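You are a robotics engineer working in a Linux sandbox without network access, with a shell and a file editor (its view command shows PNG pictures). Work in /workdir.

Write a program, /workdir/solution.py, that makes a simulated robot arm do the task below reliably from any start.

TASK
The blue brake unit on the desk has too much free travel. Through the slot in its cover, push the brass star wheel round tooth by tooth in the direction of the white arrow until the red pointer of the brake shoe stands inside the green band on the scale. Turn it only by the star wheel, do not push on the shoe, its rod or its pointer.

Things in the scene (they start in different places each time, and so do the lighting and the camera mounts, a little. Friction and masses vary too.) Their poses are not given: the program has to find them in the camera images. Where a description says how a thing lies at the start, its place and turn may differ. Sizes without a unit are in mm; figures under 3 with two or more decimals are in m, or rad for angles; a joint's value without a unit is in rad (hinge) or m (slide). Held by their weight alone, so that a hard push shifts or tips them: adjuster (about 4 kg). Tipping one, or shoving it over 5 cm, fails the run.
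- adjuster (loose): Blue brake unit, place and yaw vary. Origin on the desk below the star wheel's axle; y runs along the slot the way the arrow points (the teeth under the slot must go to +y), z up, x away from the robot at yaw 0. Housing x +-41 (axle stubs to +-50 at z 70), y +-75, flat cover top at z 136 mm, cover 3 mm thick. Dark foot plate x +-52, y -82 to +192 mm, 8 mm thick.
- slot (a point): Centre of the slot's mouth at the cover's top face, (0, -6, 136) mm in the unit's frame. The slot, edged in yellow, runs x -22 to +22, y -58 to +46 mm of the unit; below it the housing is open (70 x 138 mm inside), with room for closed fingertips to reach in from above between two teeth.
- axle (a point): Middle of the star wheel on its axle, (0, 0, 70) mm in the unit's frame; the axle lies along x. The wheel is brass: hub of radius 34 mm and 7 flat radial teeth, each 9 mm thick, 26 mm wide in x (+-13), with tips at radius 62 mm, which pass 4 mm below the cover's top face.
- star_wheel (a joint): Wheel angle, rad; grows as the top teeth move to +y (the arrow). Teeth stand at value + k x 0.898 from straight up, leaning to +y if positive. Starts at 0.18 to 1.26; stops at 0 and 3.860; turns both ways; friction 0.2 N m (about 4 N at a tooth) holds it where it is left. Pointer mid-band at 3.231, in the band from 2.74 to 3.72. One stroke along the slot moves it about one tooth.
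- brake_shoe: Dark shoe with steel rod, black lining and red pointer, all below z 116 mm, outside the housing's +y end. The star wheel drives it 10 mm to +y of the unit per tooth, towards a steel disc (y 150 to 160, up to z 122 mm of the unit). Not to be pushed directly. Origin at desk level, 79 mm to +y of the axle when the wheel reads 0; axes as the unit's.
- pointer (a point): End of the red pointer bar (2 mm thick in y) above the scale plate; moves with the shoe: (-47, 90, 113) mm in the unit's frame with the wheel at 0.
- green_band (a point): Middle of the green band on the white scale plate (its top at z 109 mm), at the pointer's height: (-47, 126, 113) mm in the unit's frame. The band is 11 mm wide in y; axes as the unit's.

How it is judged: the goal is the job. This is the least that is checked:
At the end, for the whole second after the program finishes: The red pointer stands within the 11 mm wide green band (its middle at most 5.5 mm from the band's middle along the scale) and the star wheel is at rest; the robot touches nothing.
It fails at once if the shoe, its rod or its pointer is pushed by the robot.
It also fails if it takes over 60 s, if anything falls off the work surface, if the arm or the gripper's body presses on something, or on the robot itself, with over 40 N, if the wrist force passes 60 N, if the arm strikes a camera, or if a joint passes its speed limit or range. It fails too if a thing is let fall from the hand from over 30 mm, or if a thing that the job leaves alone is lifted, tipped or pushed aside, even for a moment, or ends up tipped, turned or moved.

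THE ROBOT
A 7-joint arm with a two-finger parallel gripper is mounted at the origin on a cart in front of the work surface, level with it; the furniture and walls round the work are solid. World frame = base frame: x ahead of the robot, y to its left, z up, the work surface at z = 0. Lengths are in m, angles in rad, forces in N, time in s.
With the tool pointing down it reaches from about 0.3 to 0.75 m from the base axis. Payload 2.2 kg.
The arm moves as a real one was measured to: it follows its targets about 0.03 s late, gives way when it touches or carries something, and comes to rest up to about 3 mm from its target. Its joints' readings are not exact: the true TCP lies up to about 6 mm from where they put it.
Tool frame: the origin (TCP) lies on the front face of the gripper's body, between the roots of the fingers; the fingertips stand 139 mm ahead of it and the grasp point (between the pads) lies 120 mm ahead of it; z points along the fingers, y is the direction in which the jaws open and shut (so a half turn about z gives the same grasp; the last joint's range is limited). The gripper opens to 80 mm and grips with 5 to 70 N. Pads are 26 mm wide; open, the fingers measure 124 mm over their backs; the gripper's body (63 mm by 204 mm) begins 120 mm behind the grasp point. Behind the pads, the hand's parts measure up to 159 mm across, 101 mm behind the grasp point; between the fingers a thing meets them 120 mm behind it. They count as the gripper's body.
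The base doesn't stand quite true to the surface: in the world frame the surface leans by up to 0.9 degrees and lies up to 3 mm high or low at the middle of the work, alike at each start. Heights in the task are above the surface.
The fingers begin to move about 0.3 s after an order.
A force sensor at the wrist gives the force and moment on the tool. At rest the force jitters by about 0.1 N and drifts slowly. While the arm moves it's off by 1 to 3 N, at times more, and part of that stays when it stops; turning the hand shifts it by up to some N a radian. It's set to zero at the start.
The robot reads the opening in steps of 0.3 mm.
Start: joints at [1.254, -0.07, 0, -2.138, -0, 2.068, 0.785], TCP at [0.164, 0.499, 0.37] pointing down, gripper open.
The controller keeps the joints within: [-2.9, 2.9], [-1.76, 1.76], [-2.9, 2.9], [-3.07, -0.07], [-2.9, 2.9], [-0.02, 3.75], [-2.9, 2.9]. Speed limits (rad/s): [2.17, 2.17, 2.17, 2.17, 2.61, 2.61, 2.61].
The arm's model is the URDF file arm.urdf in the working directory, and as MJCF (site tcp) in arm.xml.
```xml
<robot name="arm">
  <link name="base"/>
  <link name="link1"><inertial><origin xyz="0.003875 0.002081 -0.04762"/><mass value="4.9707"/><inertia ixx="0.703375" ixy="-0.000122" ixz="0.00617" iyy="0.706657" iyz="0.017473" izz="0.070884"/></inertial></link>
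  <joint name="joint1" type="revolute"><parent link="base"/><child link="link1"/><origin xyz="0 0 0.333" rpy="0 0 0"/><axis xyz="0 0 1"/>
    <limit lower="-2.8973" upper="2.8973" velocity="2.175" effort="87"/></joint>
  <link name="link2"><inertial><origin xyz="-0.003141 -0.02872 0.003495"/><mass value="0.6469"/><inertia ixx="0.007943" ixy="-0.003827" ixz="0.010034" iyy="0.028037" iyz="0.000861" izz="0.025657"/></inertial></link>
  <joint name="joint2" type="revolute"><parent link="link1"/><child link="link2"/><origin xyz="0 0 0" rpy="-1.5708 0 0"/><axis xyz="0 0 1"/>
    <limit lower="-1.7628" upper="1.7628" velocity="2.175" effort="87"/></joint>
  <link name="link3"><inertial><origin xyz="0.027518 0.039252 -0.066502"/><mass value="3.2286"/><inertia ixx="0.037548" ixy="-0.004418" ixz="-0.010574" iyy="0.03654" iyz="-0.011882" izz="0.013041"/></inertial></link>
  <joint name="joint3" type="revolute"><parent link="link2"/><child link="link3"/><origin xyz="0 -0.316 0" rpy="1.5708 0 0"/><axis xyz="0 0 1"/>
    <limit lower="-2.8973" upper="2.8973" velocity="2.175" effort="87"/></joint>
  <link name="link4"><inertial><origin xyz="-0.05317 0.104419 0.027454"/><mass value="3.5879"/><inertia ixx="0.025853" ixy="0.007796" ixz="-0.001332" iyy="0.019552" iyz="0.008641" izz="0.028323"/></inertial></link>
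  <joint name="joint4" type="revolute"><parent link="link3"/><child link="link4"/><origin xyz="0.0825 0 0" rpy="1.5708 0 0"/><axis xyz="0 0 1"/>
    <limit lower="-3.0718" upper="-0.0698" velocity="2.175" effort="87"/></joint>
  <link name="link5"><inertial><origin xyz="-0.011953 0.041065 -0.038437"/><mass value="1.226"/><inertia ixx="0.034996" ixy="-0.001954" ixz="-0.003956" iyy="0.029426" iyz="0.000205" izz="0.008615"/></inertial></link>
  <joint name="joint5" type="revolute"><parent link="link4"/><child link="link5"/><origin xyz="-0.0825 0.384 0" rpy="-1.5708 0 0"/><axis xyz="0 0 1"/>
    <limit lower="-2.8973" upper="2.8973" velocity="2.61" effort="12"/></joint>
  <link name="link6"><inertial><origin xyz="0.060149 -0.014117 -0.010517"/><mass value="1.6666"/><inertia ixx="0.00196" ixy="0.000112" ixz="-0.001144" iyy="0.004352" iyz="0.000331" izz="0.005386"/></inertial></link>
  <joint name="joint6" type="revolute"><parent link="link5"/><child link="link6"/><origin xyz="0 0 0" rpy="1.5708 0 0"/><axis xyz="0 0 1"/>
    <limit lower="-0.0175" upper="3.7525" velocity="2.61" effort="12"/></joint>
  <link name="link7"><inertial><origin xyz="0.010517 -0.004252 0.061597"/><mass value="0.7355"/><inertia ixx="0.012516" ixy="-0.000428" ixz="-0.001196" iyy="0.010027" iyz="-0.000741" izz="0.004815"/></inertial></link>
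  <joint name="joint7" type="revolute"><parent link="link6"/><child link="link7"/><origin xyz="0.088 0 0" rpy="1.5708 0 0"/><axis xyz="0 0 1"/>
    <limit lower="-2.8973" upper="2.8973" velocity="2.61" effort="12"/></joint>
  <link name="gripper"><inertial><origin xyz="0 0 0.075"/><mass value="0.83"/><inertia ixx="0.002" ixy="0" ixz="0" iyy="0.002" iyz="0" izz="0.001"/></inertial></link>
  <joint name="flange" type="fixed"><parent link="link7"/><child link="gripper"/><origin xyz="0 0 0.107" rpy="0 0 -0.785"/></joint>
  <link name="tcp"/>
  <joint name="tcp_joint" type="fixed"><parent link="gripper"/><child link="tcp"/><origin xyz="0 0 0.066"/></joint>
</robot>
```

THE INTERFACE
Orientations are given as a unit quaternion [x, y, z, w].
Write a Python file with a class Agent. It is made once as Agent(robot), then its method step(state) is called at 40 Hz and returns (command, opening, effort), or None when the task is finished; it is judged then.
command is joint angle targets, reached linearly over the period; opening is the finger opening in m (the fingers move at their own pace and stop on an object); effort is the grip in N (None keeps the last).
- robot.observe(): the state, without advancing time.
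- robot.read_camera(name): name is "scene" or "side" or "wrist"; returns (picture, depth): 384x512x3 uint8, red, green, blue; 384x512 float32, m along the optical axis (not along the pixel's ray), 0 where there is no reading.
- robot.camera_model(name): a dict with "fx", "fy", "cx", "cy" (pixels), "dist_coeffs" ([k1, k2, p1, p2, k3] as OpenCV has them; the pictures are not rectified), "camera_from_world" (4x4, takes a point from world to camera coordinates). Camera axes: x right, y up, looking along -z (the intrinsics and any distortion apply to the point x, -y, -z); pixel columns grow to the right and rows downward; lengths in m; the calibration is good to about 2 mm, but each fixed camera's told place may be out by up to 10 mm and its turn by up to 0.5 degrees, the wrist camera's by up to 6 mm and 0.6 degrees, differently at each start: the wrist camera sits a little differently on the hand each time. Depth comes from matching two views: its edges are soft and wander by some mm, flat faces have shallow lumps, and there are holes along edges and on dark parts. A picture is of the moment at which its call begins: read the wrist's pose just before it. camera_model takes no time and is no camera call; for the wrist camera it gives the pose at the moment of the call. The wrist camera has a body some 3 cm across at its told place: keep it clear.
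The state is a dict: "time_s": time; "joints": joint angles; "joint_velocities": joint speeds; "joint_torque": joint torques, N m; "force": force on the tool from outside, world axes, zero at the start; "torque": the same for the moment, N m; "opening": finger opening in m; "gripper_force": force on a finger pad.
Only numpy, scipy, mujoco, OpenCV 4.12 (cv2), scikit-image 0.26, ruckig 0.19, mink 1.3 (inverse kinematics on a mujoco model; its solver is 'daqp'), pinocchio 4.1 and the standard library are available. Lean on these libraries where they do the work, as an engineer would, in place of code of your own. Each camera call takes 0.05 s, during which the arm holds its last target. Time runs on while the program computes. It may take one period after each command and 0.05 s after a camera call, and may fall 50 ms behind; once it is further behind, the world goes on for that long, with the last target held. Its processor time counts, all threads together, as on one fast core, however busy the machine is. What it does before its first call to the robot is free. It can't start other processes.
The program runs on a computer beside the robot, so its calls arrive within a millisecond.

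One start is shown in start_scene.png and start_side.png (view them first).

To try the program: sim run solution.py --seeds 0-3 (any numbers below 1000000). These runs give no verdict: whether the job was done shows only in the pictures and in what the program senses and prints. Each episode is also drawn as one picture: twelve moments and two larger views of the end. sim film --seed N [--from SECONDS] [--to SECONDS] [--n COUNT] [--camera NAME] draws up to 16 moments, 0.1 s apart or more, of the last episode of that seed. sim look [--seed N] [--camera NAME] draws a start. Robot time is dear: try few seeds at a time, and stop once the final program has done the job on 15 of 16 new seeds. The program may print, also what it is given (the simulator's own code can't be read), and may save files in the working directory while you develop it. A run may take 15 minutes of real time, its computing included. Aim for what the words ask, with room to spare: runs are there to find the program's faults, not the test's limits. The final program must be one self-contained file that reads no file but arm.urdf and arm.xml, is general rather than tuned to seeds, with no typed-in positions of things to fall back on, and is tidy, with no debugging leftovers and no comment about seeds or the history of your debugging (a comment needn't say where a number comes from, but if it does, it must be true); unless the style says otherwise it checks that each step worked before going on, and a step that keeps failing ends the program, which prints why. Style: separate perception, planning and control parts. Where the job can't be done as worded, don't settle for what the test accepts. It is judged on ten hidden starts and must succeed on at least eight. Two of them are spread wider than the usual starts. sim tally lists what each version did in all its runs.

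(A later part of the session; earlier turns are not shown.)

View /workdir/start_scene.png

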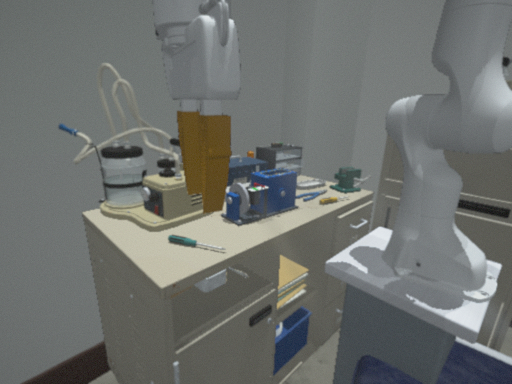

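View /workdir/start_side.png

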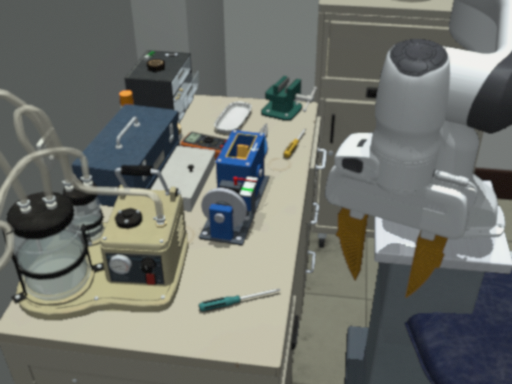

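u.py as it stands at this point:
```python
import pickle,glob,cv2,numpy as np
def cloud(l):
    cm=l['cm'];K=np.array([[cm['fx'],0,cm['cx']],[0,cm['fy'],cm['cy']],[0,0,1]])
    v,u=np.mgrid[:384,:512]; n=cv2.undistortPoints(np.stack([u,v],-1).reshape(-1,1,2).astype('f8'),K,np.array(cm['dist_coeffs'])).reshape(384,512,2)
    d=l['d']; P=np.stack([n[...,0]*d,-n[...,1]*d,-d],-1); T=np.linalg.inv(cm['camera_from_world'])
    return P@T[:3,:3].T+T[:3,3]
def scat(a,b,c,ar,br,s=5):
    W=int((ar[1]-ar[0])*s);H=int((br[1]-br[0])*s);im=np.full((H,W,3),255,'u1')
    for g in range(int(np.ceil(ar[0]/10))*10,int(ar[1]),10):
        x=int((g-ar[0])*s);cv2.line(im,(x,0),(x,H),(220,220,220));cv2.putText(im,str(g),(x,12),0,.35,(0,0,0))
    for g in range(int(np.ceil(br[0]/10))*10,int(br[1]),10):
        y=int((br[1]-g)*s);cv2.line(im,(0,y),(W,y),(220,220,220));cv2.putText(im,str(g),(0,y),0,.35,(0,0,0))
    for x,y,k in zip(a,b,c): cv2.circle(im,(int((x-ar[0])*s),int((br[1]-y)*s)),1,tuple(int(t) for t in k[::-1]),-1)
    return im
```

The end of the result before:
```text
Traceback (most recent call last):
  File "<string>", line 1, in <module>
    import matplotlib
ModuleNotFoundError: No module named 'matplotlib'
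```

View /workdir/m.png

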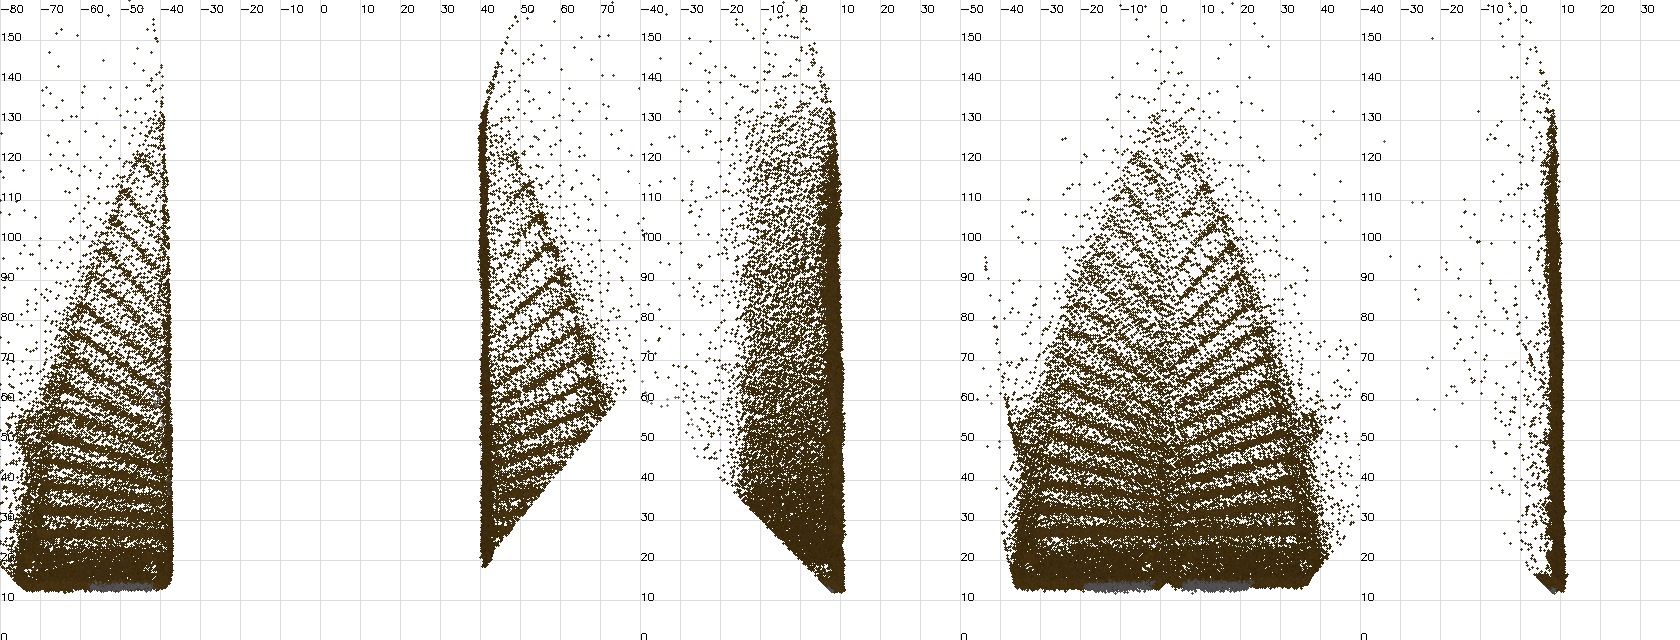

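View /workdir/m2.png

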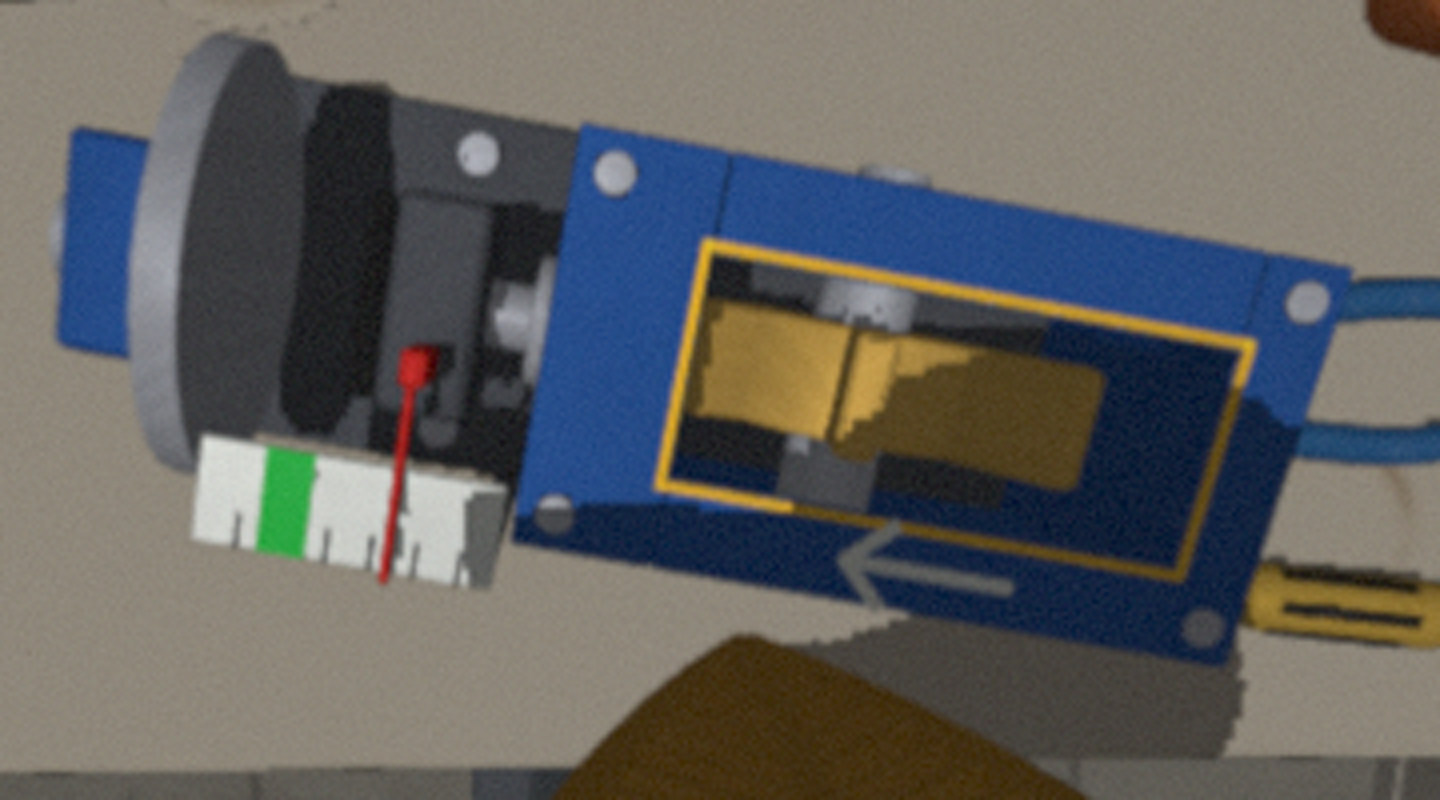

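```bash
cd /workdir; cat > v3.py <<'E'
from u import *
L=pickle.load(open(sorted(glob.glob('data/p_*'))[-1],'rb'))
def rays(l):
    l2=dict(l);l2['d']=np.ones((384,512));T=np.linalg.inv(l['cm']['camera_from_world']);return T[:3,3],cloud(l2)-T[:3,3]
np.set_printoptions(precision=2,suppress=True,linewidth=150)
for i in [2,5,8,11]:
    l=L[i];P=cloud(l);p,R=l['fk'];Q=(P-p)@R*1000;near=(l['d']>0)&(l['d']<0.22)
    o,r=rays(l);o=(o-p)@R*1000;r=r@R
    hsv=cv2.cvtColor(l['im'],cv2.COLOR_RGB2HSV)
    m=(hsv[...,1]>150)&(cv2.dilate(near.astype('u1'),np.ones((9,9)))>0)
    core=cv2.erode((m&near).astype('u1'),np.ones((7,7)))>0
    print(i,np.median(hsv[core],0))
    if i>5:
        print('xface',[ (z,round(np.median(Q[core&(abs(Q[...,2]-z)<5)][:,0]),2), round(np.percentile(Q[core&(abs(Q[...,2]-z)<5)][:,0],80),2)) for z in range(20,131,10)])
        q=Q[core&(Q[...,2]>50)&(Q[...,2]<125)];A=np.c_[np.ones(len(q)),q[:,1],q[:,2]-139];k=np.ones(len(q),bool)
        for _ in range(3):
            c=np.linalg.lstsq(A[k],q[k,0],rcond=None)[0];k=abs(A@c-q[:,0])<1.5
        print(c*[1,100,100]); n=np.array([1,-c[1],-c[2]]);d0=c[0]-139*c[2]
        X=o+r*((d0-o@n)/(r@n))[...,None]
        x=X[m]; print('apex',np.sort(x[:,2])[-8:])
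        for z in range(60,146,5):
            y=x[abs(x[:,2]-z)<1.2][:,1]
            if len(y):print(z,np.array([y.min(),y.max(),(y.min()+y.max())/2,(y.max()-y.min())/2]))
    else:
        q=Q[core&(abs(Q[...,1]-41)<3)&(Q[...,0]<4)&(Q[...,0]>-10)&(Q[...,2]<125)];A=np.c_[np.ones(len(q)),q[:,0],q[:,2]-139]
        c=np.linalg.lstsq(A,q[:,1],rcond=None)[0];print('inner',c*[1,100,100]);n=np.array([-c[1],1,-c[2]]);d0=c[0]-139*c[2]
        X=o+r*((d0-o@n)/(r@n))[...,None]; mm=m.copy();mm[:,:300]=0;x=X[mm]
        print('zmax',np.sort(x[:,2])[-8:])
        print([(z,round(x[abs(x[:,2]-z)<1.2][:,0].min(),1)) for z in range(40,136,10)])
cv2.imwrite('m2.png',np.hstack([cv2.resize(L[i]['im'][200:320,a:a+160,::-1],None,fx=5,fy=5,interpolation=cv2.INTER_CUBIC)*2 for i,a in [(2,320),(8,210)]]))
for i in [8,11]:
    l=L[i];P=cloud(l);hsv=cv2.cvtColor(l['im'],cv2.COLOR_RGB2HSV)
    b=(hsv[...,0]>100)&(hsv[...,0]<120)&(hsv[...,1]>130)&(P[...,2]>.12)&(P[...,2]<.16)&(l['d']>0);b=cv2.erode(b.astype('u1'),np.ones((5,5)))>0
    q=P[b];A=np.c_[np.ones(len(q)),q[:,:2]-q[:,:2].mean(0)];c=np.linalg.lstsq(A,q[:,2],rcond=None)[0];print('cover',c*1000,np.std(A@c-q[:,2])*1000,q.mean(0))
    t=(abs(P[...,2])<.012)&(l['d']>0);print('desk',np.median(P[t][:,2])*1000)
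l=L[1];P=cloud(l);m=(l['d']>0)&(P[...,2]>.03)&(P[...,0]>.3)&(P[...,0]<1)
q=P[m]*100;c=cv2.applyColorMap(np.clip(q[:,2]/40*255,0,255).astype('u1')[:,None],cv2.COLORMAP_TURBO)[:,0,::-1];k=np.argsort(q[:,2])
cv2.imwrite('m.png',scat(q[k,0],q[k,1],c[k],(20,100),(-60,70),7))
E
python v3.py
```

View /workdir/m.png

View /workdir/m2.png

```text
2 [ 19. 191.  77.]
inner [40.77 -1.33 -1.12]
zmax [134.05 134.08 134.13 134.2  134.25 134.36 134.43 134.48]
[(40, np.float64(-15.2)), (50, np.float64(-15.6)), (60, np.float64(-15.5)), (70, np.float64(-15.1)), (80, np.float64(-15.0)), (90, np.float64(-15.1)), (100, np.float64(-15.1)), (110, np.float64(-20.8)), (120, np.float64(-20.8)), (130, np.float64(-18.7))]
5 [ 19. 193.  64.]
inner [40.63 -0.37 -1.01]
zmax [134.   134.05 134.08 134.13 134.18 134.22 134.26 135.  ]
[(40, np.float64(-15.4)), (50, np.float64(-15.0)), (60, np.float64(-15.1)), (70, np.float64(-14.9)), (80, np.float64(-14.7)), (90, np.float64(-14.8)), (100, np.float64(-14.8)), (110, np.float64(-14.5)), (120, np.float64(-14.4)), (130, np.float64(-14.5))]
8 [ 19. 193.  63.]
xface [(20, np.float64(9.68), np.float64(10.12)), (30, np.float64(9.19), np.float64(9.8)), (40, np.float64(9.2), np.float64(9.74)), (50, np.float64(9.29), np.float64(9.73)), (60, np.float64(9.08), np.float64(9.54)), (70, np.float64(8.95), np.float64(9.45)), (80, np.float64(8.76), np.float64(9.36)), (90, np.float64(8.54), np.float64(9.16)), (100, np.float64(8.18), np.float64(8.89)), (110, np.float64(8.09), np.float64(8.53)), (120, np.float64(8.27), np.float64(8.87)), (130, np.float64(8.0), np.float64(8.0))]
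[ 7.65  0.18 -1.8 ]
apex [138.26 138.27 140.53 140.54 140.54 140.54 140.54 140.55]
60 [-35.93  43.71   3.89  39.82]
65 [-30.83  34.95   2.06  32.89]
70 [-29.48  33.38   1.95  31.43]
75 [-28.01  32.11   2.05  30.06]
80 [-26.79  30.28   1.75  28.54]
85 [-25.5   29.27   1.89  27.38]
90 [-23.63  27.22   1.8   25.42]
95 [-21.62  25.53   1.95  23.57]
100 [-19.47  23.18   1.86  21.33]
105 [-17.75  21.84   2.05  19.8 ]
110 [-15.93  19.32   1.7   17.63]
115 [-13.43  16.65   1.61  15.04]
120 [-10.19  14.98   2.4   12.58]
125 [-7.34 11.99  2.33  9.67]
130 [-5.75  9.68  1.97  7.72]
135 [-3.46  7.9   2.22  5.68]
140 [0.5  3.77 2.14 1.63]
11 [ 19. 192.  67.]
xface [(20, np.float64(9.7), np.float64(10.15)), (30, np.float64(9.23), np.float64(9.83)), (40, np.float64(9.25), np.float64(9.77)), (50, np.float64(9.29), np.float64(9.76)), (60, np.float64(9.04), np.float64(9.53)), (70, np.float64(8.96), np.float64(9.52)), (80, np.float64(8.89), np.float64(9.42)), (90, np.float64(8.62), np.float64(9.27)), (100, np.float64(8.23), np.float64(8.98)), (110, np.float64(8.21), np.float64(8.59)), (120, np.float64(8.1), np.float64(8.57)), (130, np.float64(7.83), np.float64(8.23))]
[ 7.81  0.22 -1.61]
apex [137.72 137.72 137.73 137.73 137.73 137.74 137.74 137.74]
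60 [-33.61  39.42   2.9   36.51]
65 [-30.82  34.54   1.86  32.68]
70 [-29.47  33.35   1.94  31.41]
75 [-28.    32.07   2.03  30.03]
80 [-26.78  30.68   1.95  28.73]
85 [-25.49  28.75   1.63  27.12]
90 [-23.13  27.64   2.25  25.39]
95 [-21.11  25.96   2.42  23.54]
100 [-18.95  23.11   2.08  21.03]
105 [-17.22  21.77   2.28  19.49]
110 [-15.38  19.79   2.21  17.59]
115 [-12.87  16.57   1.85  14.72]
120 [-10.21  14.9    2.34  12.55]
125 [-7.97 11.91  1.97  9.94]
130 [-5.17  9.6   2.22  7.39]
135 [-2.01  5.63  1.81  3.82]
cover [142.56   3.59   6.67] 0.7578955550272025 [0.47 0.02 0.14]
desk 7.469949564218453
cover [142.09   5.66   6.29] 0.6843655825917658 [0.47 0.02 0.14]
desk 7.222688719467019
```

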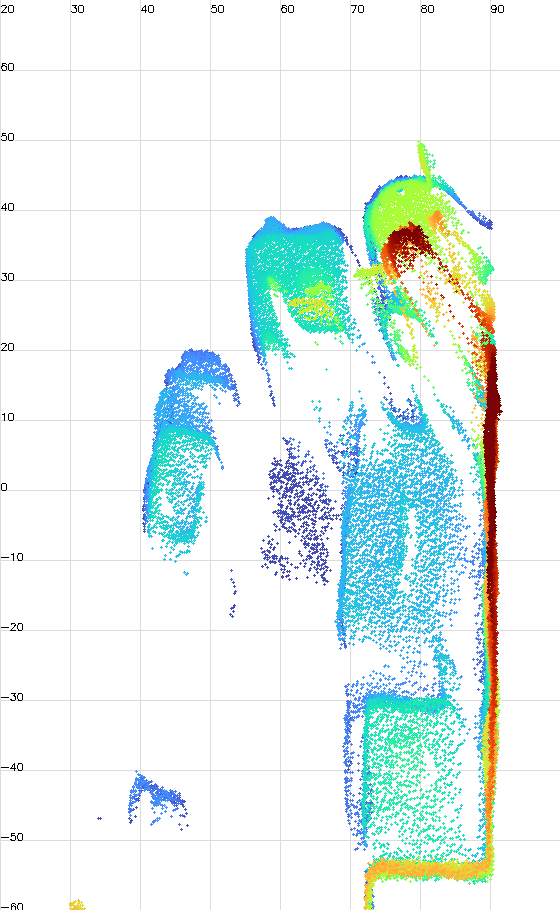

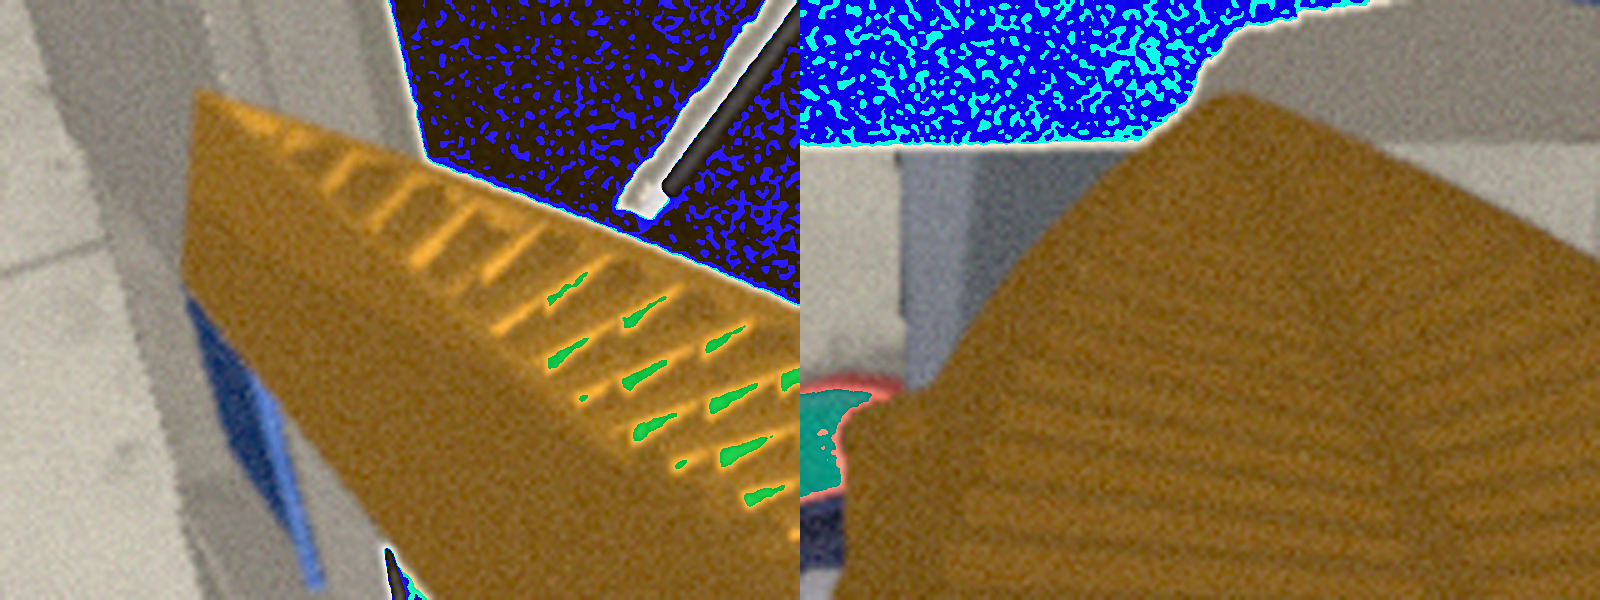

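```bash
cd /workdir; cat > solution.py <<'E'
"""Take up the free travel of the brake unit by pushing its star wheel round with the closed fingertips.

The fixed cameras give the unit's rough place. The wrist camera, registered on a fingertip, gives its
pose, the teeth and the pointer. The robot then looks and strokes in turn until the pointer is mid-band.
Lengths are in m, angles in rad, forces in N.
"""
from collections import deque
from dataclasses import dataclass

import cv2
import mink
import mujoco
import numpy as np
import ruckig
from scipy import ndimage, optimize
from scipy.spatial.transform import Rotation

cv2.setNumThreads(1)

# The brake unit, in its own frame.
COVER_Z = 0.136
COVER_SIZE = np.array([0.082, 0.150])
SLOT_HALF_X = 0.022
SLOT_Y = (-0.058, 0.046)
RIM_WIDTH = 0.003
AXLE_Z = 0.070
HUB_RADIUS = 0.034
TOOTH_RADIUS = 0.062
TOOTH_HALF = 0.0045
PITCH = 2 * np.pi / 7
WHEEL_GOAL = 3.231
SCALE_X = -0.047
SCALE_Z = 0.109
POINTER_Z = 0.113
POINTER_Y0 = 0.090
BAND_Y = 0.126
BAND_HALF = 0.0055
TRAVEL_PER_RAD = 0.010 / PITCH

# The hand. Closed, the fingers form a wedge that widens along the tool's y.
FINGER_LENGTH = 0.139
WEDGE_TIP_HALF = 0.002
WEDGE_SLOPE = 0.5
GRIP = 40.0
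DT = 0.025


class Failure(Exception):
    """A step did not work; the message says why."""


def apply(pose, points):
    return np.asarray(points) @ pose[:3, :3].T + pose[:3, 3]


def make_pose(rotation, position):
    pose = np.eye(4)
    pose[:3, :3], pose[:3, 3] = rotation, position
    return pose


def wrap(value, period):
    return (value + period / 2) % period - period / 2


# ---------------------------------------------------------------- perception

class View:
    """One colour and depth picture with its camera's pose in the world."""

    def __init__(self, rgb, depth, model, shift):
        self.rgb, self.depth = rgb, depth
        self.matrix = np.array([[model["fx"], 0, model["cx"]], [0, model["fy"], model["cy"]], [0, 0, 1.0]])
        self.distortion = np.asarray(model["dist_coeffs"], float)
        self.pose = np.linalg.inv(model["camera_from_world"]) @ np.diag([1.0, -1.0, -1.0, 1.0])
        self.pose[:3, 3] += shift
        self.hue, self.saturation, self.value = cv2.split(cv2.cvtColor(rgb, cv2.COLOR_RGB2HSV))

    def colour(self, first_hue, last_hue, saturation):
        """Mask of the pixels in a range of OpenCV hues, which may wrap round through red."""
        in_range = (self.hue.astype(int) - first_hue) % 180 <= (last_hue - first_hue) % 180
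        return in_range & (self.saturation >= saturation) & (self.value >= 20)

    def _rays(self, mask, frame):
        """The camera's place and the masked pixels' rays (of unit depth) in the given frame."""
        pose = np.linalg.inv(frame) @ self.pose
        pixels = np.argwhere(mask)[:, ::-1].astype(float)
        if len(pixels):
            pixels = cv2.undistortPoints(pixels[:, None].copy(), self.matrix, self.distortion)[:, 0]
        return pose[:3, 3], np.c_[pixels, np.ones(len(pixels))] @ pose[:3, :3].T

    def points(self, mask, frame=np.eye(4)):
        """The masked pixels that have a depth, as points in the frame."""
        mask = mask & (self.depth > 0)
        origin, rays = self._rays(mask, frame)
        return origin + rays * self.depth[mask][:, None]

    def on_plane(self, mask, frame, axis, level):
        """Where the masked pixels' rays meet the frame's plane on which coordinate `axis` is `level`."""
        origin, rays = self._rays(mask, frame)
        return origin + rays * ((level - origin[axis]) / rays[:, [axis]])

    def sample(self, image, points):
        """The values of an image of this view at the pixels of world points."""
        local = apply(np.linalg.inv(self.pose), points)
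        pixels = cv2.projectPoints(local, np.zeros(3), np.zeros(3), self.matrix, self.distortion)[0][:, 0]
        return ndimage.map_coordinates(image, pixels.T[::-1], order=1)


def erode(mask, size):
    return cv2.erode(mask.astype(np.uint8), np.ones((size, size), np.uint8)) > 0


def clusters(points, cell):
    """Split points into groups that hang together when seen from above."""
    if len(points) == 0:
        return []
    cells = ((points[:, :2] - points[:, :2].min(0)) / cell).astype(int)
    grid = np.zeros(cells.max(0) + 1, bool)
    grid[tuple(cells.T)] = True
    labels, count = ndimage.label(grid, np.ones((3, 3)))
    labels = labels[tuple(cells.T)]
    return [points[labels == k] for k in range(1, count + 1)]


def measure_fingertip(view, tip_pose, opening):
    """Where the wrist camera sees the fingertip, less where it is, in tool axes.

    The open finger on the tool's +y side shows the camera its flat inner face. Depth gives that
    face's plane, and the finger's outline on the plane gives the tip edge.
    """
    near = (view.depth > 0) & (view.depth < 0.23)
    finger = view.colour(8, 30, 135) & ~erode(~near, 7)
    finger = cv2.morphologyEx(finger.astype(np.uint8), cv2.MORPH_OPEN, np.ones((2, 2), np.uint8)) > 0
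    p = view.points(erode(finger & near, 5), tip_pose)
    face = p[(abs(p[:, 0]) < 0.006) & (abs(p[:, 1] - opening / 2) < 0.012) & (abs(p[:, 2] + 0.025) < 0.015)]
    if len(face) < 30:
        raise Failure("the wrist camera does not see the finger")
    face_y = np.median(face[:, 1])
    p = view.on_plane(finger, tip_pose, 1, face_y)
    p = p[(abs(p[:, 0]) < 0.025) & (abs(p[:, 2]) < 0.02)]
    if len(p) < 100:
        raise Failure("the wrist camera does not see the fingertip")
    tip_z = np.sort(p[:, 2])[-15]
    edge_x = p[p[:, 2] > tip_z - 0.002, 0]
    error = np.array([(edge_x.min() + edge_x.max()) / 2, face_y - opening / 2, tip_z])
    if abs(error).max() > 0.012 or not 0.016 < np.ptp(edge_x) < 0.032:
        raise Failure("the fingertip does not look as it should")
    return error


def find_candidates(views):
    """Places within reach of strongly blue things as tall and as wide as the housing, likeliest first."""
    p = np.vstack([view.points(view.colour(100, 122, 150)) for view in views])
    p = p[(abs(p[:, 2] - COVER_Z + 0.015) < 0.035) & (abs(np.hypot(p[:, 0], p[:, 1]) - 0.53) < 0.3) & (p[:, 0] > 0)]
    found = []
    for group in clusters(p, 0.012):
        centre, size, _ = cv2.minAreaRect(group[:, :2].astype(np.float32))
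        if len(group) >= 30 and 0.06 < max(size) < 0.26:
            found.append((len(group), centre))
    return [np.array(centre) for _, centre in sorted(found, reverse=True)]


def find_cover(view):
    """A rough pose of the unit from the blue cover's plane and outline; it may be a half turn out."""
    p = view.points(erode(view.colour(100, 122, 120), 3))
    best = None
    for group in clusters(p[abs(p[:, 2] - COVER_Z) < 0.02], 0.005):
        top = group[abs(group[:, 2] - np.percentile(group[:, 2], 65)) < 0.004]
        if len(top) < 500:
            continue
        corners = cv2.boxPoints(cv2.minAreaRect(top[:, :2].astype(np.float32)))
        short, long = sorted([corners[1] - corners[0], corners[2] - corners[1]], key=np.linalg.norm)
        misfit = abs(np.linalg.norm([short, long], axis=1) - COVER_SIZE).max()
        if misfit < 0.02 and (best is None or misfit < best[0]):
            best = misfit, top, corners.mean(0), long
    if best is None:
        raise Failure("the wrist camera does not see the blue cover")
    _, top, centre, long = best
    design = np.c_[top[:, :2] - centre, np.ones(len(top))]
    inliers = np.ones(len(top), bool)
    for _ in range(3):
        plane = np.linalg.lstsq(design[inliers], top[inliers, 2], rcond=None)[0]
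        inliers = abs(design @ plane - top[:, 2]) < 0.002
    z = np.array([-plane[0], -plane[1], 1.0])
    x = np.cross([*long, 0.0], z)
    x, z = x / np.linalg.norm(x), z / np.linalg.norm(z)
    return make_pose(np.c_[x, np.cross(z, x), z], np.array([*centre, plane[2]]) - COVER_Z * z)


def slot_outline(margin):
    """Points on the cover along the slot's four sides, `margin` outside them."""
    across = np.linspace(-SLOT_HALF_X, SLOT_HALF_X, 20)
    along = np.linspace(*SLOT_Y, 40)
    sides = [(-SLOT_HALF_X - margin, along), (SLOT_HALF_X + margin, along),
             (across, SLOT_Y[0] - margin), (across, SLOT_Y[1] + margin)]
    return np.vstack([np.stack(np.broadcast_arrays(x, y, COVER_Z), 1) for x, y in sides])


def locate_unit(view):
    """The unit's pose in the world, from the slot's yellow rim.

    The slot lies off the cover's middle, which tells the way the unit faces.
    """
    cover = find_cover(view)
    red, _, blue = cv2.split(view.rgb.astype(np.float32))
    yellowness = (red - blue) / (red + blue + 10)
    outlines = np.vstack([slot_outline(RIM_WIDTH / 2), slot_outline(RIM_WIDTH + 0.002)])

    def moved(rough, step):
        return rough @ make_pose(Rotation.from_euler("z", step[2] / 50).as_matrix(), [*step[:2] / 1000, 0])

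    def contrast(image, pose):
        rim, outside = view.sample(image, apply(pose, outlines)).reshape(2, -1)
        return rim - outside

    soft = cv2.GaussianBlur(yellowness, (0, 0), 1.0)
    starts = [np.array([x, y, 0.0]) for x in (-2, 0, 2) for y in range(-4, 17, 2)]
    step = max(starts, key=lambda s: contrast(soft, moved(cover, s)).mean())
    step = optimize.minimize(lambda s: -contrast(soft, moved(cover, s)).mean(), step, method="Nelder-Mead",
                             options={"initial_simplex": step + np.r_[np.zeros((1, 3)), np.eye(3)],
                                      "xatol": 0.05, "fatol": 1e-3}).x
    unit = moved(cover, step)
    if np.mean(contrast(yellowness, unit) > 0.3) < 0.75:
        raise Failure("the slot's yellow rim is not where the cover puts it")
    if step[1] / 1000 > -np.mean(SLOT_Y):
        unit = unit @ make_pose(np.diag([-1.0, -1.0, 1.0]), [0, sum(SLOT_Y), 0])
    return unit


def read_pointer(view, unit):
    """How far the red pointer stands to +y of the green band's middle."""
    band = view.on_plane(view.colour(45, 85, 90), unit, 2, SCALE_Z)
    band = band[(abs(band[:, 0] - SCALE_X) < 0.008) & (abs(band[:, 1] - BAND_Y) < 0.012), 1]
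    if len(band) < 30:
        raise Failure("the green band is not in sight")
    bar = view.on_plane(view.colour(168, 12, 110), unit, 2, POINTER_Z)
    bar = bar[(abs(bar[:, 0] - SCALE_X - 0.008) < 0.014) & (bar[:, 1] > POINTER_Y0 - 0.005)
              & (bar[:, 1] < BAND_Y + 0.012), 1]
    if len(bar) < 10:
        raise Failure("the red pointer is not in sight")
    return np.median(bar) - np.percentile(band, [3, 97]).mean()


def read_teeth(view, unit):
    """The wheel's angle up to a whole number of teeth, by fitting its profile to the depth in the slot."""
    p = view.points(view.colour(10, 32, 90), unit)
    p = p[(abs(p[:, 0]) < 0.009) & (p[:, 1] > SLOT_Y[0] + 0.003) & (p[:, 1] < SLOT_Y[1] - 0.003)
          & (p[:, 2] > AXLE_Z) & (p[:, 2] < COVER_Z + 0.002)]
    if len(p) < 200:
        raise Failure("the star wheel is not in sight")
    radius, bearing = np.hypot(p[:, 1], p[:, 2] - AXLE_Z), np.arctan2(p[:, 1], p[:, 2] - AXLE_Z)
    phases = np.linspace(0, PITCH, 90, endpoint=False)
    off = wrap(bearing - phases[:, None], PITCH)
    beside, beyond = abs(radius * np.sin(off)) - TOOTH_HALF, radius * np.cos(off) - TOOTH_RADIUS
    distance = np.minimum(np.maximum(beside, beyond), radius - HUB_RADIUS)
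    return phases[np.argmin(np.minimum(abs(distance), 0.006).mean(1))]


@dataclass
class Reading:
    unit: np.ndarray
    pointer: float
    wheel: float


def read_unit(view):
    """The unit's pose and setting: the pointer counts the teeth, and the teeth give the fine angle."""
    unit = locate_unit(view)
    pointer = read_pointer(view, unit)
    coarse = WHEEL_GOAL + pointer / TRAVEL_PER_RAD
    correction = wrap(read_teeth(view, unit) - coarse, PITCH)
    if abs(correction) > 0.25:
        raise Failure("the pointer and the teeth disagree about the wheel's angle")
    return Reading(unit, pointer, coarse + correction)


# ------------------------------------------------------------------ planning

SURVEY_Z = 0.28            # fingertip height for the first look
SURVEY_BACK = 0.075        # the fingers stand this far back, out of the camera's way
LOOK_Z = COVER_Z + 0.045
LOOK_BACK = 0.045
HOVER_Z = COVER_Z + 0.015
DEEPEST_Z = HUB_RADIUS + AXLE_Z + 0.007
BITE = 0.017               # how far the fingertip reaches below the corner of the tooth it pushes
STROKE_END = 0.68          # lean of the pushed tooth after a full stroke
REARMOST_TOOTH = -0.31     # behind a tooth that leans back more, the slot leaves too little room
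ENTRY_GAP = 0.008


def hand_down(yaw):
    return Rotation.from_euler("z", yaw).as_matrix() @ np.diag([1.0, -1.0, -1.0])


def survey_pose(place):
    rotation = hand_down(np.arctan2(place[1], place[0]))
    return make_pose(rotation, np.array([*place, SURVEY_Z]) - SURVEY_BACK * rotation[:, 0])


def pose_in_unit(unit, y, z, back=0.0):
    """Fingertip pose over the slot's middle line, jaws along the slot, camera away from the robot."""
    rotation = unit[:3, :3] @ hand_down(0.0 if unit[:2, 0] @ unit[:2, 3] > -0.2 else np.pi)
    return make_pose(rotation, apply(unit, [0, y, z]) - back * rotation[:, 0])


def look_pose(unit):
    return pose_in_unit(unit, 0.0, LOOK_Z, LOOK_BACK)


def wedge_half(height):
    return WEDGE_TIP_HALF + WEDGE_SLOPE * height


def tooth_face(lean, side):
    """(y, z) points, root to corner, on the front (side +1) or back (side -1) of a tooth."""
    radius = np.linspace(HUB_RADIUS, TOOTH_RADIUS, 113)
    return np.c_[radius * np.sin(lean) + side * TOOTH_HALF * np.cos(lean),
                 AXLE_Z + radius * np.cos(lean) - side * TOOTH_HALF * np.sin(lean)]


def touching_y(lean, side, tip_z):
    """The fingertip's y at which the wedge touches that side of the tooth; infinite if it passes over."""
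    y, z = tooth_face(lean, side).T
    reach = (side * y + wedge_half(z - tip_z))[z >= tip_z]
    return side * reach.max(initial=-np.inf)


def pushing_point(lean):
    """(y, z) of the fingertip against a tooth's back.

    The tip rises with the tooth's corner: on a level path, friction on the wedge could lock the wheel.
    """
    z = max(tooth_face(lean, -1)[-1, 1] - BITE, DEEPEST_Z + 0.002 * (lean > 0))
    return touching_y(lean, -1, z), z


@dataclass
class Stroke:
    entry: list
    push: list
    leave: list
    wheel_after: float


def plan_stroke(reading):
    """Fingertip paths that push the rearmost tooth within reach for one stroke, or up to the goal."""
    lean = REARMOST_TOOTH + (reading.wheel - REARMOST_TOOTH) % PITCH
    end = min(STROKE_END, lean + WHEEL_GOAL - reading.wheel)
    push = [pushing_point(a) for a in np.linspace(lean, end, 12)]
    (touch_y, entry_z), (end_y, end_z) = push[0], push[-1]
    rear_y = max(SLOT_Y[0] + wedge_half(COVER_Z - entry_z), touching_y(lean - PITCH, 1, entry_z))
    entry_y = max(touch_y - ENTRY_GAP, (touch_y + rear_y) / 2)
    paths = ([(entry_y, HOVER_Z), (entry_y, entry_z)],
             push,
             [(end_y - 0.004, end_z + 0.004), (end_y - 0.006, HOVER_Z)])
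    return Stroke(*([pose_in_unit(reading.unit, y, z) for y, z in path] for path in paths),
                  wheel_after=reading.wheel + end - lean)


# ------------------------------------------------------------------- control

class Arm:
    """Smooth, force-guarded motions of the fingertip. The motions are generators of joint targets."""

    TRIM_GAIN = 4.0    # 1/s: integral action against the arm's standing error
    TRIM_LIMIT = 0.015

    def __init__(self):
        self.model = mujoco.MjModel.from_xml_path("arm.xml")
        self.configuration = mink.Configuration(self.model)
        self.tool_task = mink.FrameTask("tcp", "site", position_cost=1.0, orientation_cost=0.5)
        self.posture_task = mink.PostureTask(self.model, cost=[1e-4, 1e-4, 5e-3, 1e-4, 1e-4, 1e-4, 1e-4])
        self.limits = [mink.ConfigurationLimit(self.model, min_distance_from_limits=0.05)]
        self.tip_in_tool = make_pose(np.eye(3), [0, 0, FINGER_LENGTH])
        self.state = self.target = self.sent = None
        self.trim = np.zeros(7)
        self.forces = deque(maxlen=3)

    def sense(self, state):
        self.state = state
        self.forces.append(np.array(state["force"]))
        if self.target is None:
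            self.target = np.array(state["joints"])
            self.sent = deque([self.target] * 3, maxlen=3)
            self.posture_task.set_target(self.target)

    def force(self):
        return np.mean(self.forces, axis=0)

    def tip_pose(self, joints):
        self.configuration.update(np.array(joints))
        return self.configuration.get_transform_frame_to_world("tcp", "site").as_matrix() @ self.tip_in_tool

    def solve(self, pose, iterations):
        """Joint angles, near the present target, that put the fingertip at the pose."""
        self.configuration.update(self.target)
        self.tool_task.set_target(mink.SE3.from_matrix(pose @ np.linalg.inv(self.tip_in_tool)))
        for _ in range(iterations):
            velocity = mink.solve_ik(self.configuration, [self.tool_task, self.posture_task], 1.0, "daqp",
                                     damping=1e-3, limits=self.limits)
            self.configuration.integrate_inplace(velocity, 1.0)
        joints = self.configuration.q.copy()
        if np.linalg.norm(self.tip_pose(joints)[:3, 3] - pose[:3, 3]) > 0.003:
            raise Failure("the arm cannot reach the pose it needs")
        return joints

    def _command(self, joints, trim=True):
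        if trim:
            expected = 0.8 * self.sent[-2] + 0.2 * self.sent[-3]
            self.trim += self.TRIM_GAIN * DT * (expected - self.state["joints"])
            self.trim = np.clip(self.trim, -self.TRIM_LIMIT, self.TRIM_LIMIT)
        self.target = joints
        self.sent.append(joints)
        return joints + self.trim

    @staticmethod
    def _profile(length, speed, acceleration):
        """Distances along a path, one per period, from rest to rest."""
        request, trajectory = ruckig.InputParameter(1), ruckig.Trajectory(1)
        request.current_position, request.target_position = [0.0], [length]
        request.max_velocity, request.max_acceleration = [speed], [acceleration]
        request.max_jerk = [8 * acceleration]
        ruckig.Ruckig(1).calculate(request, trajectory)
        times = np.arange(DT, trajectory.duration, DT)
        return [trajectory.at_time(t)[0][0] for t in times] + [length]

    def wait(self, seconds, trim=True):
        for _ in range(round(seconds / DT)):
            yield self._command(self.target, trim)

    def swing(self, pose):
        """Move to a pose in free space along a straight line in joint space."""
        start, step = self.target, self.solve(pose, 60) - self.target
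        length = max(abs(step).max(), 1e-6)
        for distance in self._profile(length, 0.9, 1.8):
            yield self._command(start + step * distance / length, trim=False)

    def follow(self, poses, speed, force_limit=np.inf, rest_force=0.0):
        """Move the fingertip through the poses. Returns False if the force limit stopped it."""
        start = self.tip_pose(self.target)
        points = np.array([pose[:3, 3] for pose in [start, *poses]])
        marks = np.r_[0, np.cumsum(np.linalg.norm(np.diff(points, axis=0), axis=1) + 1e-6)]
        turn = Rotation.from_matrix(poses[-1][:3, :3] @ start[:3, :3].T).as_rotvec()
        speed = min(speed, 0.8 * marks[-1] / max(np.linalg.norm(turn), 1e-6))
        for distance in self._profile(marks[-1], speed, 4 * speed):
            if np.linalg.norm(self.force() - rest_force) > force_limit:
                return False
            rotation = Rotation.from_rotvec(turn * distance / marks[-1]).as_matrix() @ start[:3, :3]
            position = [np.interp(distance, marks, column) for column in points.T]
            yield self._command(self.solve(make_pose(rotation, position), 3))
        return True


# ------------------------------------------------------------------ the task

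class Agent:
    TOLERANCE = 0.002      # of the pointer from the band's middle
    TRIES = 3
    LAST_STROKE_TIME = 50.0
    FREE_SPEED, ENTRY_SPEED, PUSH_SPEED = 0.12, 0.04, 0.04
    ENTRY_FORCE, PUSH_FORCE = 8.0, 15.0

    def __init__(self, robot):
        self.robot = robot
        self.arm = Arm()
        self.camera_error = np.zeros(3)
        self.opening = 0.08
        self.script = self.run()

    def step(self, state):
        self.arm.sense(state)
        joints = next(self.script, None)
        return None if joints is None else (joints, self.opening, GRIP)

    def run(self):
        try:
            yield from self.prepare()
            unit = yield from self.search()
            yield from self.adjust(unit)
        except Failure as reason:
            print(f"Stopped: {reason}.")
        yield from self.arm.wait(0.2, trim=False)

    def measured_tip(self):
        return self.arm.tip_pose(self.robot.observe()["joints"])

    def view(self, camera):
        shift = -self.measured_tip()[:3, :3] @ self.camera_error if camera == "wrist" else 0.0
        model = self.robot.camera_model(camera)
        return View(*self.robot.read_camera(camera), model, shift)

    def perceive(self, measure):
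        """Measure on a wrist picture taken at rest, with fresh pictures if that fails."""
        for tries_left in reversed(range(self.TRIES)):
            yield from self.arm.wait(0.25, trim=False)
            try:
                return measure(self.view("wrist"))
            except Failure:
                if not tries_left:
                    raise

    def prepare(self):
        """Register the wrist camera on the open finger, then start to close the hand."""
        self.camera_error = yield from self.perceive(
            lambda view: measure_fingertip(view, self.measured_tip(), self.arm.state["opening"]))
        self.opening = 0.0

    def search(self):
        """Look down on each blue thing the fixed cameras show until one is the unit."""
        reason = "the fixed cameras show nothing like it"
        for _ in range(2):
            for place in find_candidates([self.view("side"), self.view("scene")])[:3]:
                try:
                    yield from self.arm.swing(survey_pose(place))
                    return (yield from self.perceive(locate_unit))
                except Failure as failure:
                    reason = failure
        raise Failure(f"the brake unit was not found: {reason}")

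    def inspect(self, unit):
        yield from self.arm.follow([look_pose(unit)], self.FREE_SPEED)
        reading = yield from self.perceive(read_unit)
        print(f"Wheel at {reading.wheel:.2f} rad, pointer {1000 * reading.pointer:+.1f} mm from mid-band.")
        return reading

    def adjust(self, unit):
        """Stroke and look in turn until the pointer is mid-band; ends clear of the unit."""
        reading = yield from self.inspect(unit)
        misses = 0
        while reading.pointer < -self.TOLERANCE and reading.wheel < WHEEL_GOAL - 0.05:
            if self.arm.state["opening"] > 0.003:
                raise Failure("the fingers did not close")
            if self.arm.state["time_s"] > self.LAST_STROKE_TIME:
                raise Failure("there is no time for another stroke")
            stroke, before = plan_stroke(reading), reading.wheel
            yield from self.perform(stroke)
            reading = yield from self.inspect(reading.unit)
            worked = reading.wheel - before > 0.3 * (stroke.wheel_after - before)
            misses = 0 if worked else misses + 1
            if misses == self.TRIES:
                raise Failure("stroke after stroke has failed to turn the wheel")
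        if abs(reading.pointer) > BAND_HALF - 0.001:
            raise Failure("the pointer is not well inside the green band")
        print("Done: the pointer stands in the green band.")

    def perform(self, stroke):
        """Reach in behind a tooth, push it and come out; on too much force come straight out."""
        arm = self.arm
        yield from arm.follow(stroke.entry[:1], self.FREE_SPEED)
        yield from arm.wait(0.4)
        rest_force = arm.force()
        free = yield from arm.follow(stroke.entry[1:], self.ENTRY_SPEED, self.ENTRY_FORCE, rest_force)
        if free:
            free = yield from arm.follow(stroke.push, self.PUSH_SPEED, self.PUSH_FORCE, rest_force)
        if free:
            yield from arm.wait(0.15)
            leave = stroke.leave
        else:
            print("Too much force on the fingers: backing out.")
            above = arm.tip_pose(arm.target)
            above[2, 3] = stroke.entry[0][2, 3]
            leave = [above]
        yield from arm.follow(leave, 2 * self.ENTRY_SPEED)
E
cat > mkdev.sh <<'E'
cat solution.py - > dev.py <<'P'

import pickle, time as _t
_A = Agent
class Agent(_A):
    def __init__(s, r):
        super().__init__(r); s.log=[]; s.pics=[]; s.marks=[]
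    def view(s, cam):
        v=super().view(cam); s.pics.append((cam,s.arm.state['time_s'],v.__dict__,s.measured_tip())); return v
    def perform(s, stroke):
        i=len(s.log); yield from super().perform(stroke); s.marks.append((i,len(s.log),stroke.__dict__))
        F=np.array([l['force'] for l in s.log[i:]])
        print('   planned %.2f  peakF %.1f t=%.1f'%(stroke.wheel_after,np.linalg.norm(F-F[0],axis=1).max(),s.arm.state['time_s']))
    def inspect(s, unit):
        r=yield from super().inspect(unit); s.marks.append((len(s.log),r.__dict__))
        print('   unit',(r.unit[:3,3]*1000).round(1),Rotation.from_matrix(r.unit[:3,:3]).as_euler('xyz',degrees=True).round(1),'ptr-teeth %.2f'%(WHEEL_GOAL+r.pointer/TRAVEL_PER_RAD-r.wheel)); return r
    def step(s, st):
        o=super().step(st)
        s.log.append(dict(st,tip=s.arm.tip_pose(st['joints']),des=s.arm.tip_pose(s.arm.target),trim=s.arm.trim.copy()))
        if o is None:
            print('   camerr',(s.camera_error*1000).round(1))
            pickle.dump((s.log,s.pics,s.marks,s.camera_error),open('data/r_%d.pkl'%_t.time_ns(),'wb'))
        return o
P
E
cat > t1.py <<'E'
import pickle,glob,time,numpy as np
from solution import *
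np.set_printoptions(precision=4,suppress=True)
L=pickle.load(open(sorted(glob.glob('data/p_*'))[-1],'rb'))
arm=Arm()
V=lambda i,s=0.:View(L[i]['im'],L[i]['d'],L[i]['cm'],s)
for i in (2,5):
    t=time.time();e=measure_fingertip(V(i),arm.tip_pose(L[i]['st']['joints']),L[i]['st']['opening']);print(e,time.time()-t)
print(find_candidates([V(0),V(1)]),find_candidates([V(0)]),find_candidates([V(1)]))
for i in (8,11):
    t=time.time();v=V(i,-arm.tip_pose(L[i]['st']['joints'])[:3,:3]@e);r=read_unit(v);print(r,read_teeth(v,r.unit),WHEEL_GOAL+r.pointer/TRAVEL_PER_RAD,time.time()-t)
g=np.stack(np.meshgrid(np.arange(-90,150,.2)/1000,np.arange(70,-70,-.2)/1000),-1);P=np.c_[g[...,1].ravel(),g[...,0].ravel(),np.full(g.size//2,COVER_Z)]
im=np.stack([v.sample(v.rgb[...,c],apply(r.unit,P)).reshape(g.shape[:2]) for c in (2,1,0)],-1).copy()
f=lambda x,y:(int((y+90)*5),int((70-x)*5))
cv2.rectangle(im,f(22,-58),f(-22,46),(255,255,255));cv2.rectangle(im,f(25,-61),f(-25,49),(0,0,255));cv2.rectangle(im,f(41,-75),f(-41,75),(0,0,255))
from u import scat
p=v.points(v.colour(10,32,90),r.unit)*1000;p=p[abs(p[:,0])<9]
s=scat(p[:,1],p[:,2],np.zeros((len(p),3)),(-90,150),(60,145))
for k in range(7):
    for sd in(-1,1):
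        for y,z in tooth_face(r.wheel+k*PITCH,sd)*1000: cv2.circle(s,(int((y+90)*5),int((145-z)*5)),1,(0,0,255))
cv2.imwrite('m.png',np.vstack([im,s]))
for w in (0.18,0.58,0.6,0.68,1.2,2.5):
    st=plan_stroke(Reading(np.eye(4),0,w));print(w,st.wheel_after,[tuple((p[1:3,3]*1000).round(1).tolist()) for p in st.entry+st.push])
E
python t1.py
```

View /workdir/m.png

```text
[-0.0027  0.0009 -0.006 ] 0.015827417373657227
[-0.0024  0.0011 -0.0059] 0.008554458618164062
[array([0.4548, 0.0096])] [array([0.4313, 0.0209])] [array([0.4558, 0.0089])]
Reading(unit=array([[ 0.9834,  0.1812, -0.0041,  0.462 ],
       [-0.1812,  0.9834, -0.0065,  0.0123],
       [ 0.0029,  0.0072,  1.    ,  0.0005],
       [ 0.    ,  0.    ,  0.    ,  1.    ]]), pointer=np.float64(-0.024289961406048582), wheel=np.float64(1.06714417121939)) 0.16954627019373486 1.050738162593662 0.03528451919555664
Reading(unit=array([[ 0.9836,  0.1804, -0.0054,  0.4612],
       [-0.1804,  0.9836, -0.0064,  0.0111],
       [ 0.0042,  0.0073,  1.    ,  0.0001],
       [ 0.    ,  0.    ,  0.    ,  1.    ]]), pointer=np.float64(-0.024374172919324547), wheel=np.float64(1.057170861207994)) 0.15957296018233869 1.043179354837792 0.04145407676696777
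0.18 0.6800000000000002 [(-11.8, 151.0), (-11.8, 114.8), (-3.8, 114.8), (-1.0, 114.4), (1.8, 113.9), (4.5, 113.3), (7.4, 113.0), (10.6, 113.0), (13.7, 113.0), (16.3, 113.0), (18.8, 113.0), (21.3, 113.0), (24.1, 113.0), (27.0, 113.0)]
0.58 0.6800000000000002 [(12.8, 151.0), (12.8, 113.0), (20.8, 113.0), (21.3, 113.0), (21.9, 113.0), (22.4, 113.0), (23.0, 113.0), (23.5, 113.0), (24.1, 113.0), (24.7, 113.0), (25.2, 113.0), (25.8, 113.0), (26.4, 113.0), (27.0, 113.0)]
0.6 1.5775979010256553 [(-38.2, 151.0), (-38.2, 111.0), (-33.0, 111.0), (-27.7, 112.7), (-22.4, 114.0), (-16.9, 114.8), (-11.4, 115.2), (-5.9, 115.0), (-0.4, 114.3), (5.0, 113.2), (11.0, 113.0), (16.5, 113.0), (21.5, 113.0), (27.0, 113.0)]
0.68 1.5775979010256553 [(-36.3, 151.0), (-36.3, 112.6), (-28.3, 112.6), (-23.4, 113.8), (-18.4, 114.7), (-13.3, 115.1), (-8.2, 115.1), (-3.2, 114.7), (1.8, 113.9), (6.9, 113.0), (12.5, 113.0), (17.3, 113.0), (21.9, 113.0), (27.0, 113.0)]
1.2 1.5775979010256551 [(-4.3, 151.0), (-4.3, 113.5), (3.7, 113.5), (5.7, 113.0), (8.1, 113.0), (10.4, 113.0), (12.8, 113.0), (15.0, 113.0), (16.8, 113.0), (18.7, 113.0), (20.6, 113.0), (22.7, 113.0), (24.8, 113.0), (27.0, 113.0)]
2.5 3.231 [(-34.8, 151.0), (-34.8, 113.0), (-26.8, 113.0), (-22.8, 113.9), (-18.7, 114.6), (-14.6, 115.0), (-10.5, 115.2), (-6.3, 115.0), (-2.2, 114.6), (1.8, 113.9), (5.9, 113.0), (10.4, 113.0), (14.9, 113.0), (18.4, 113.0)]
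```

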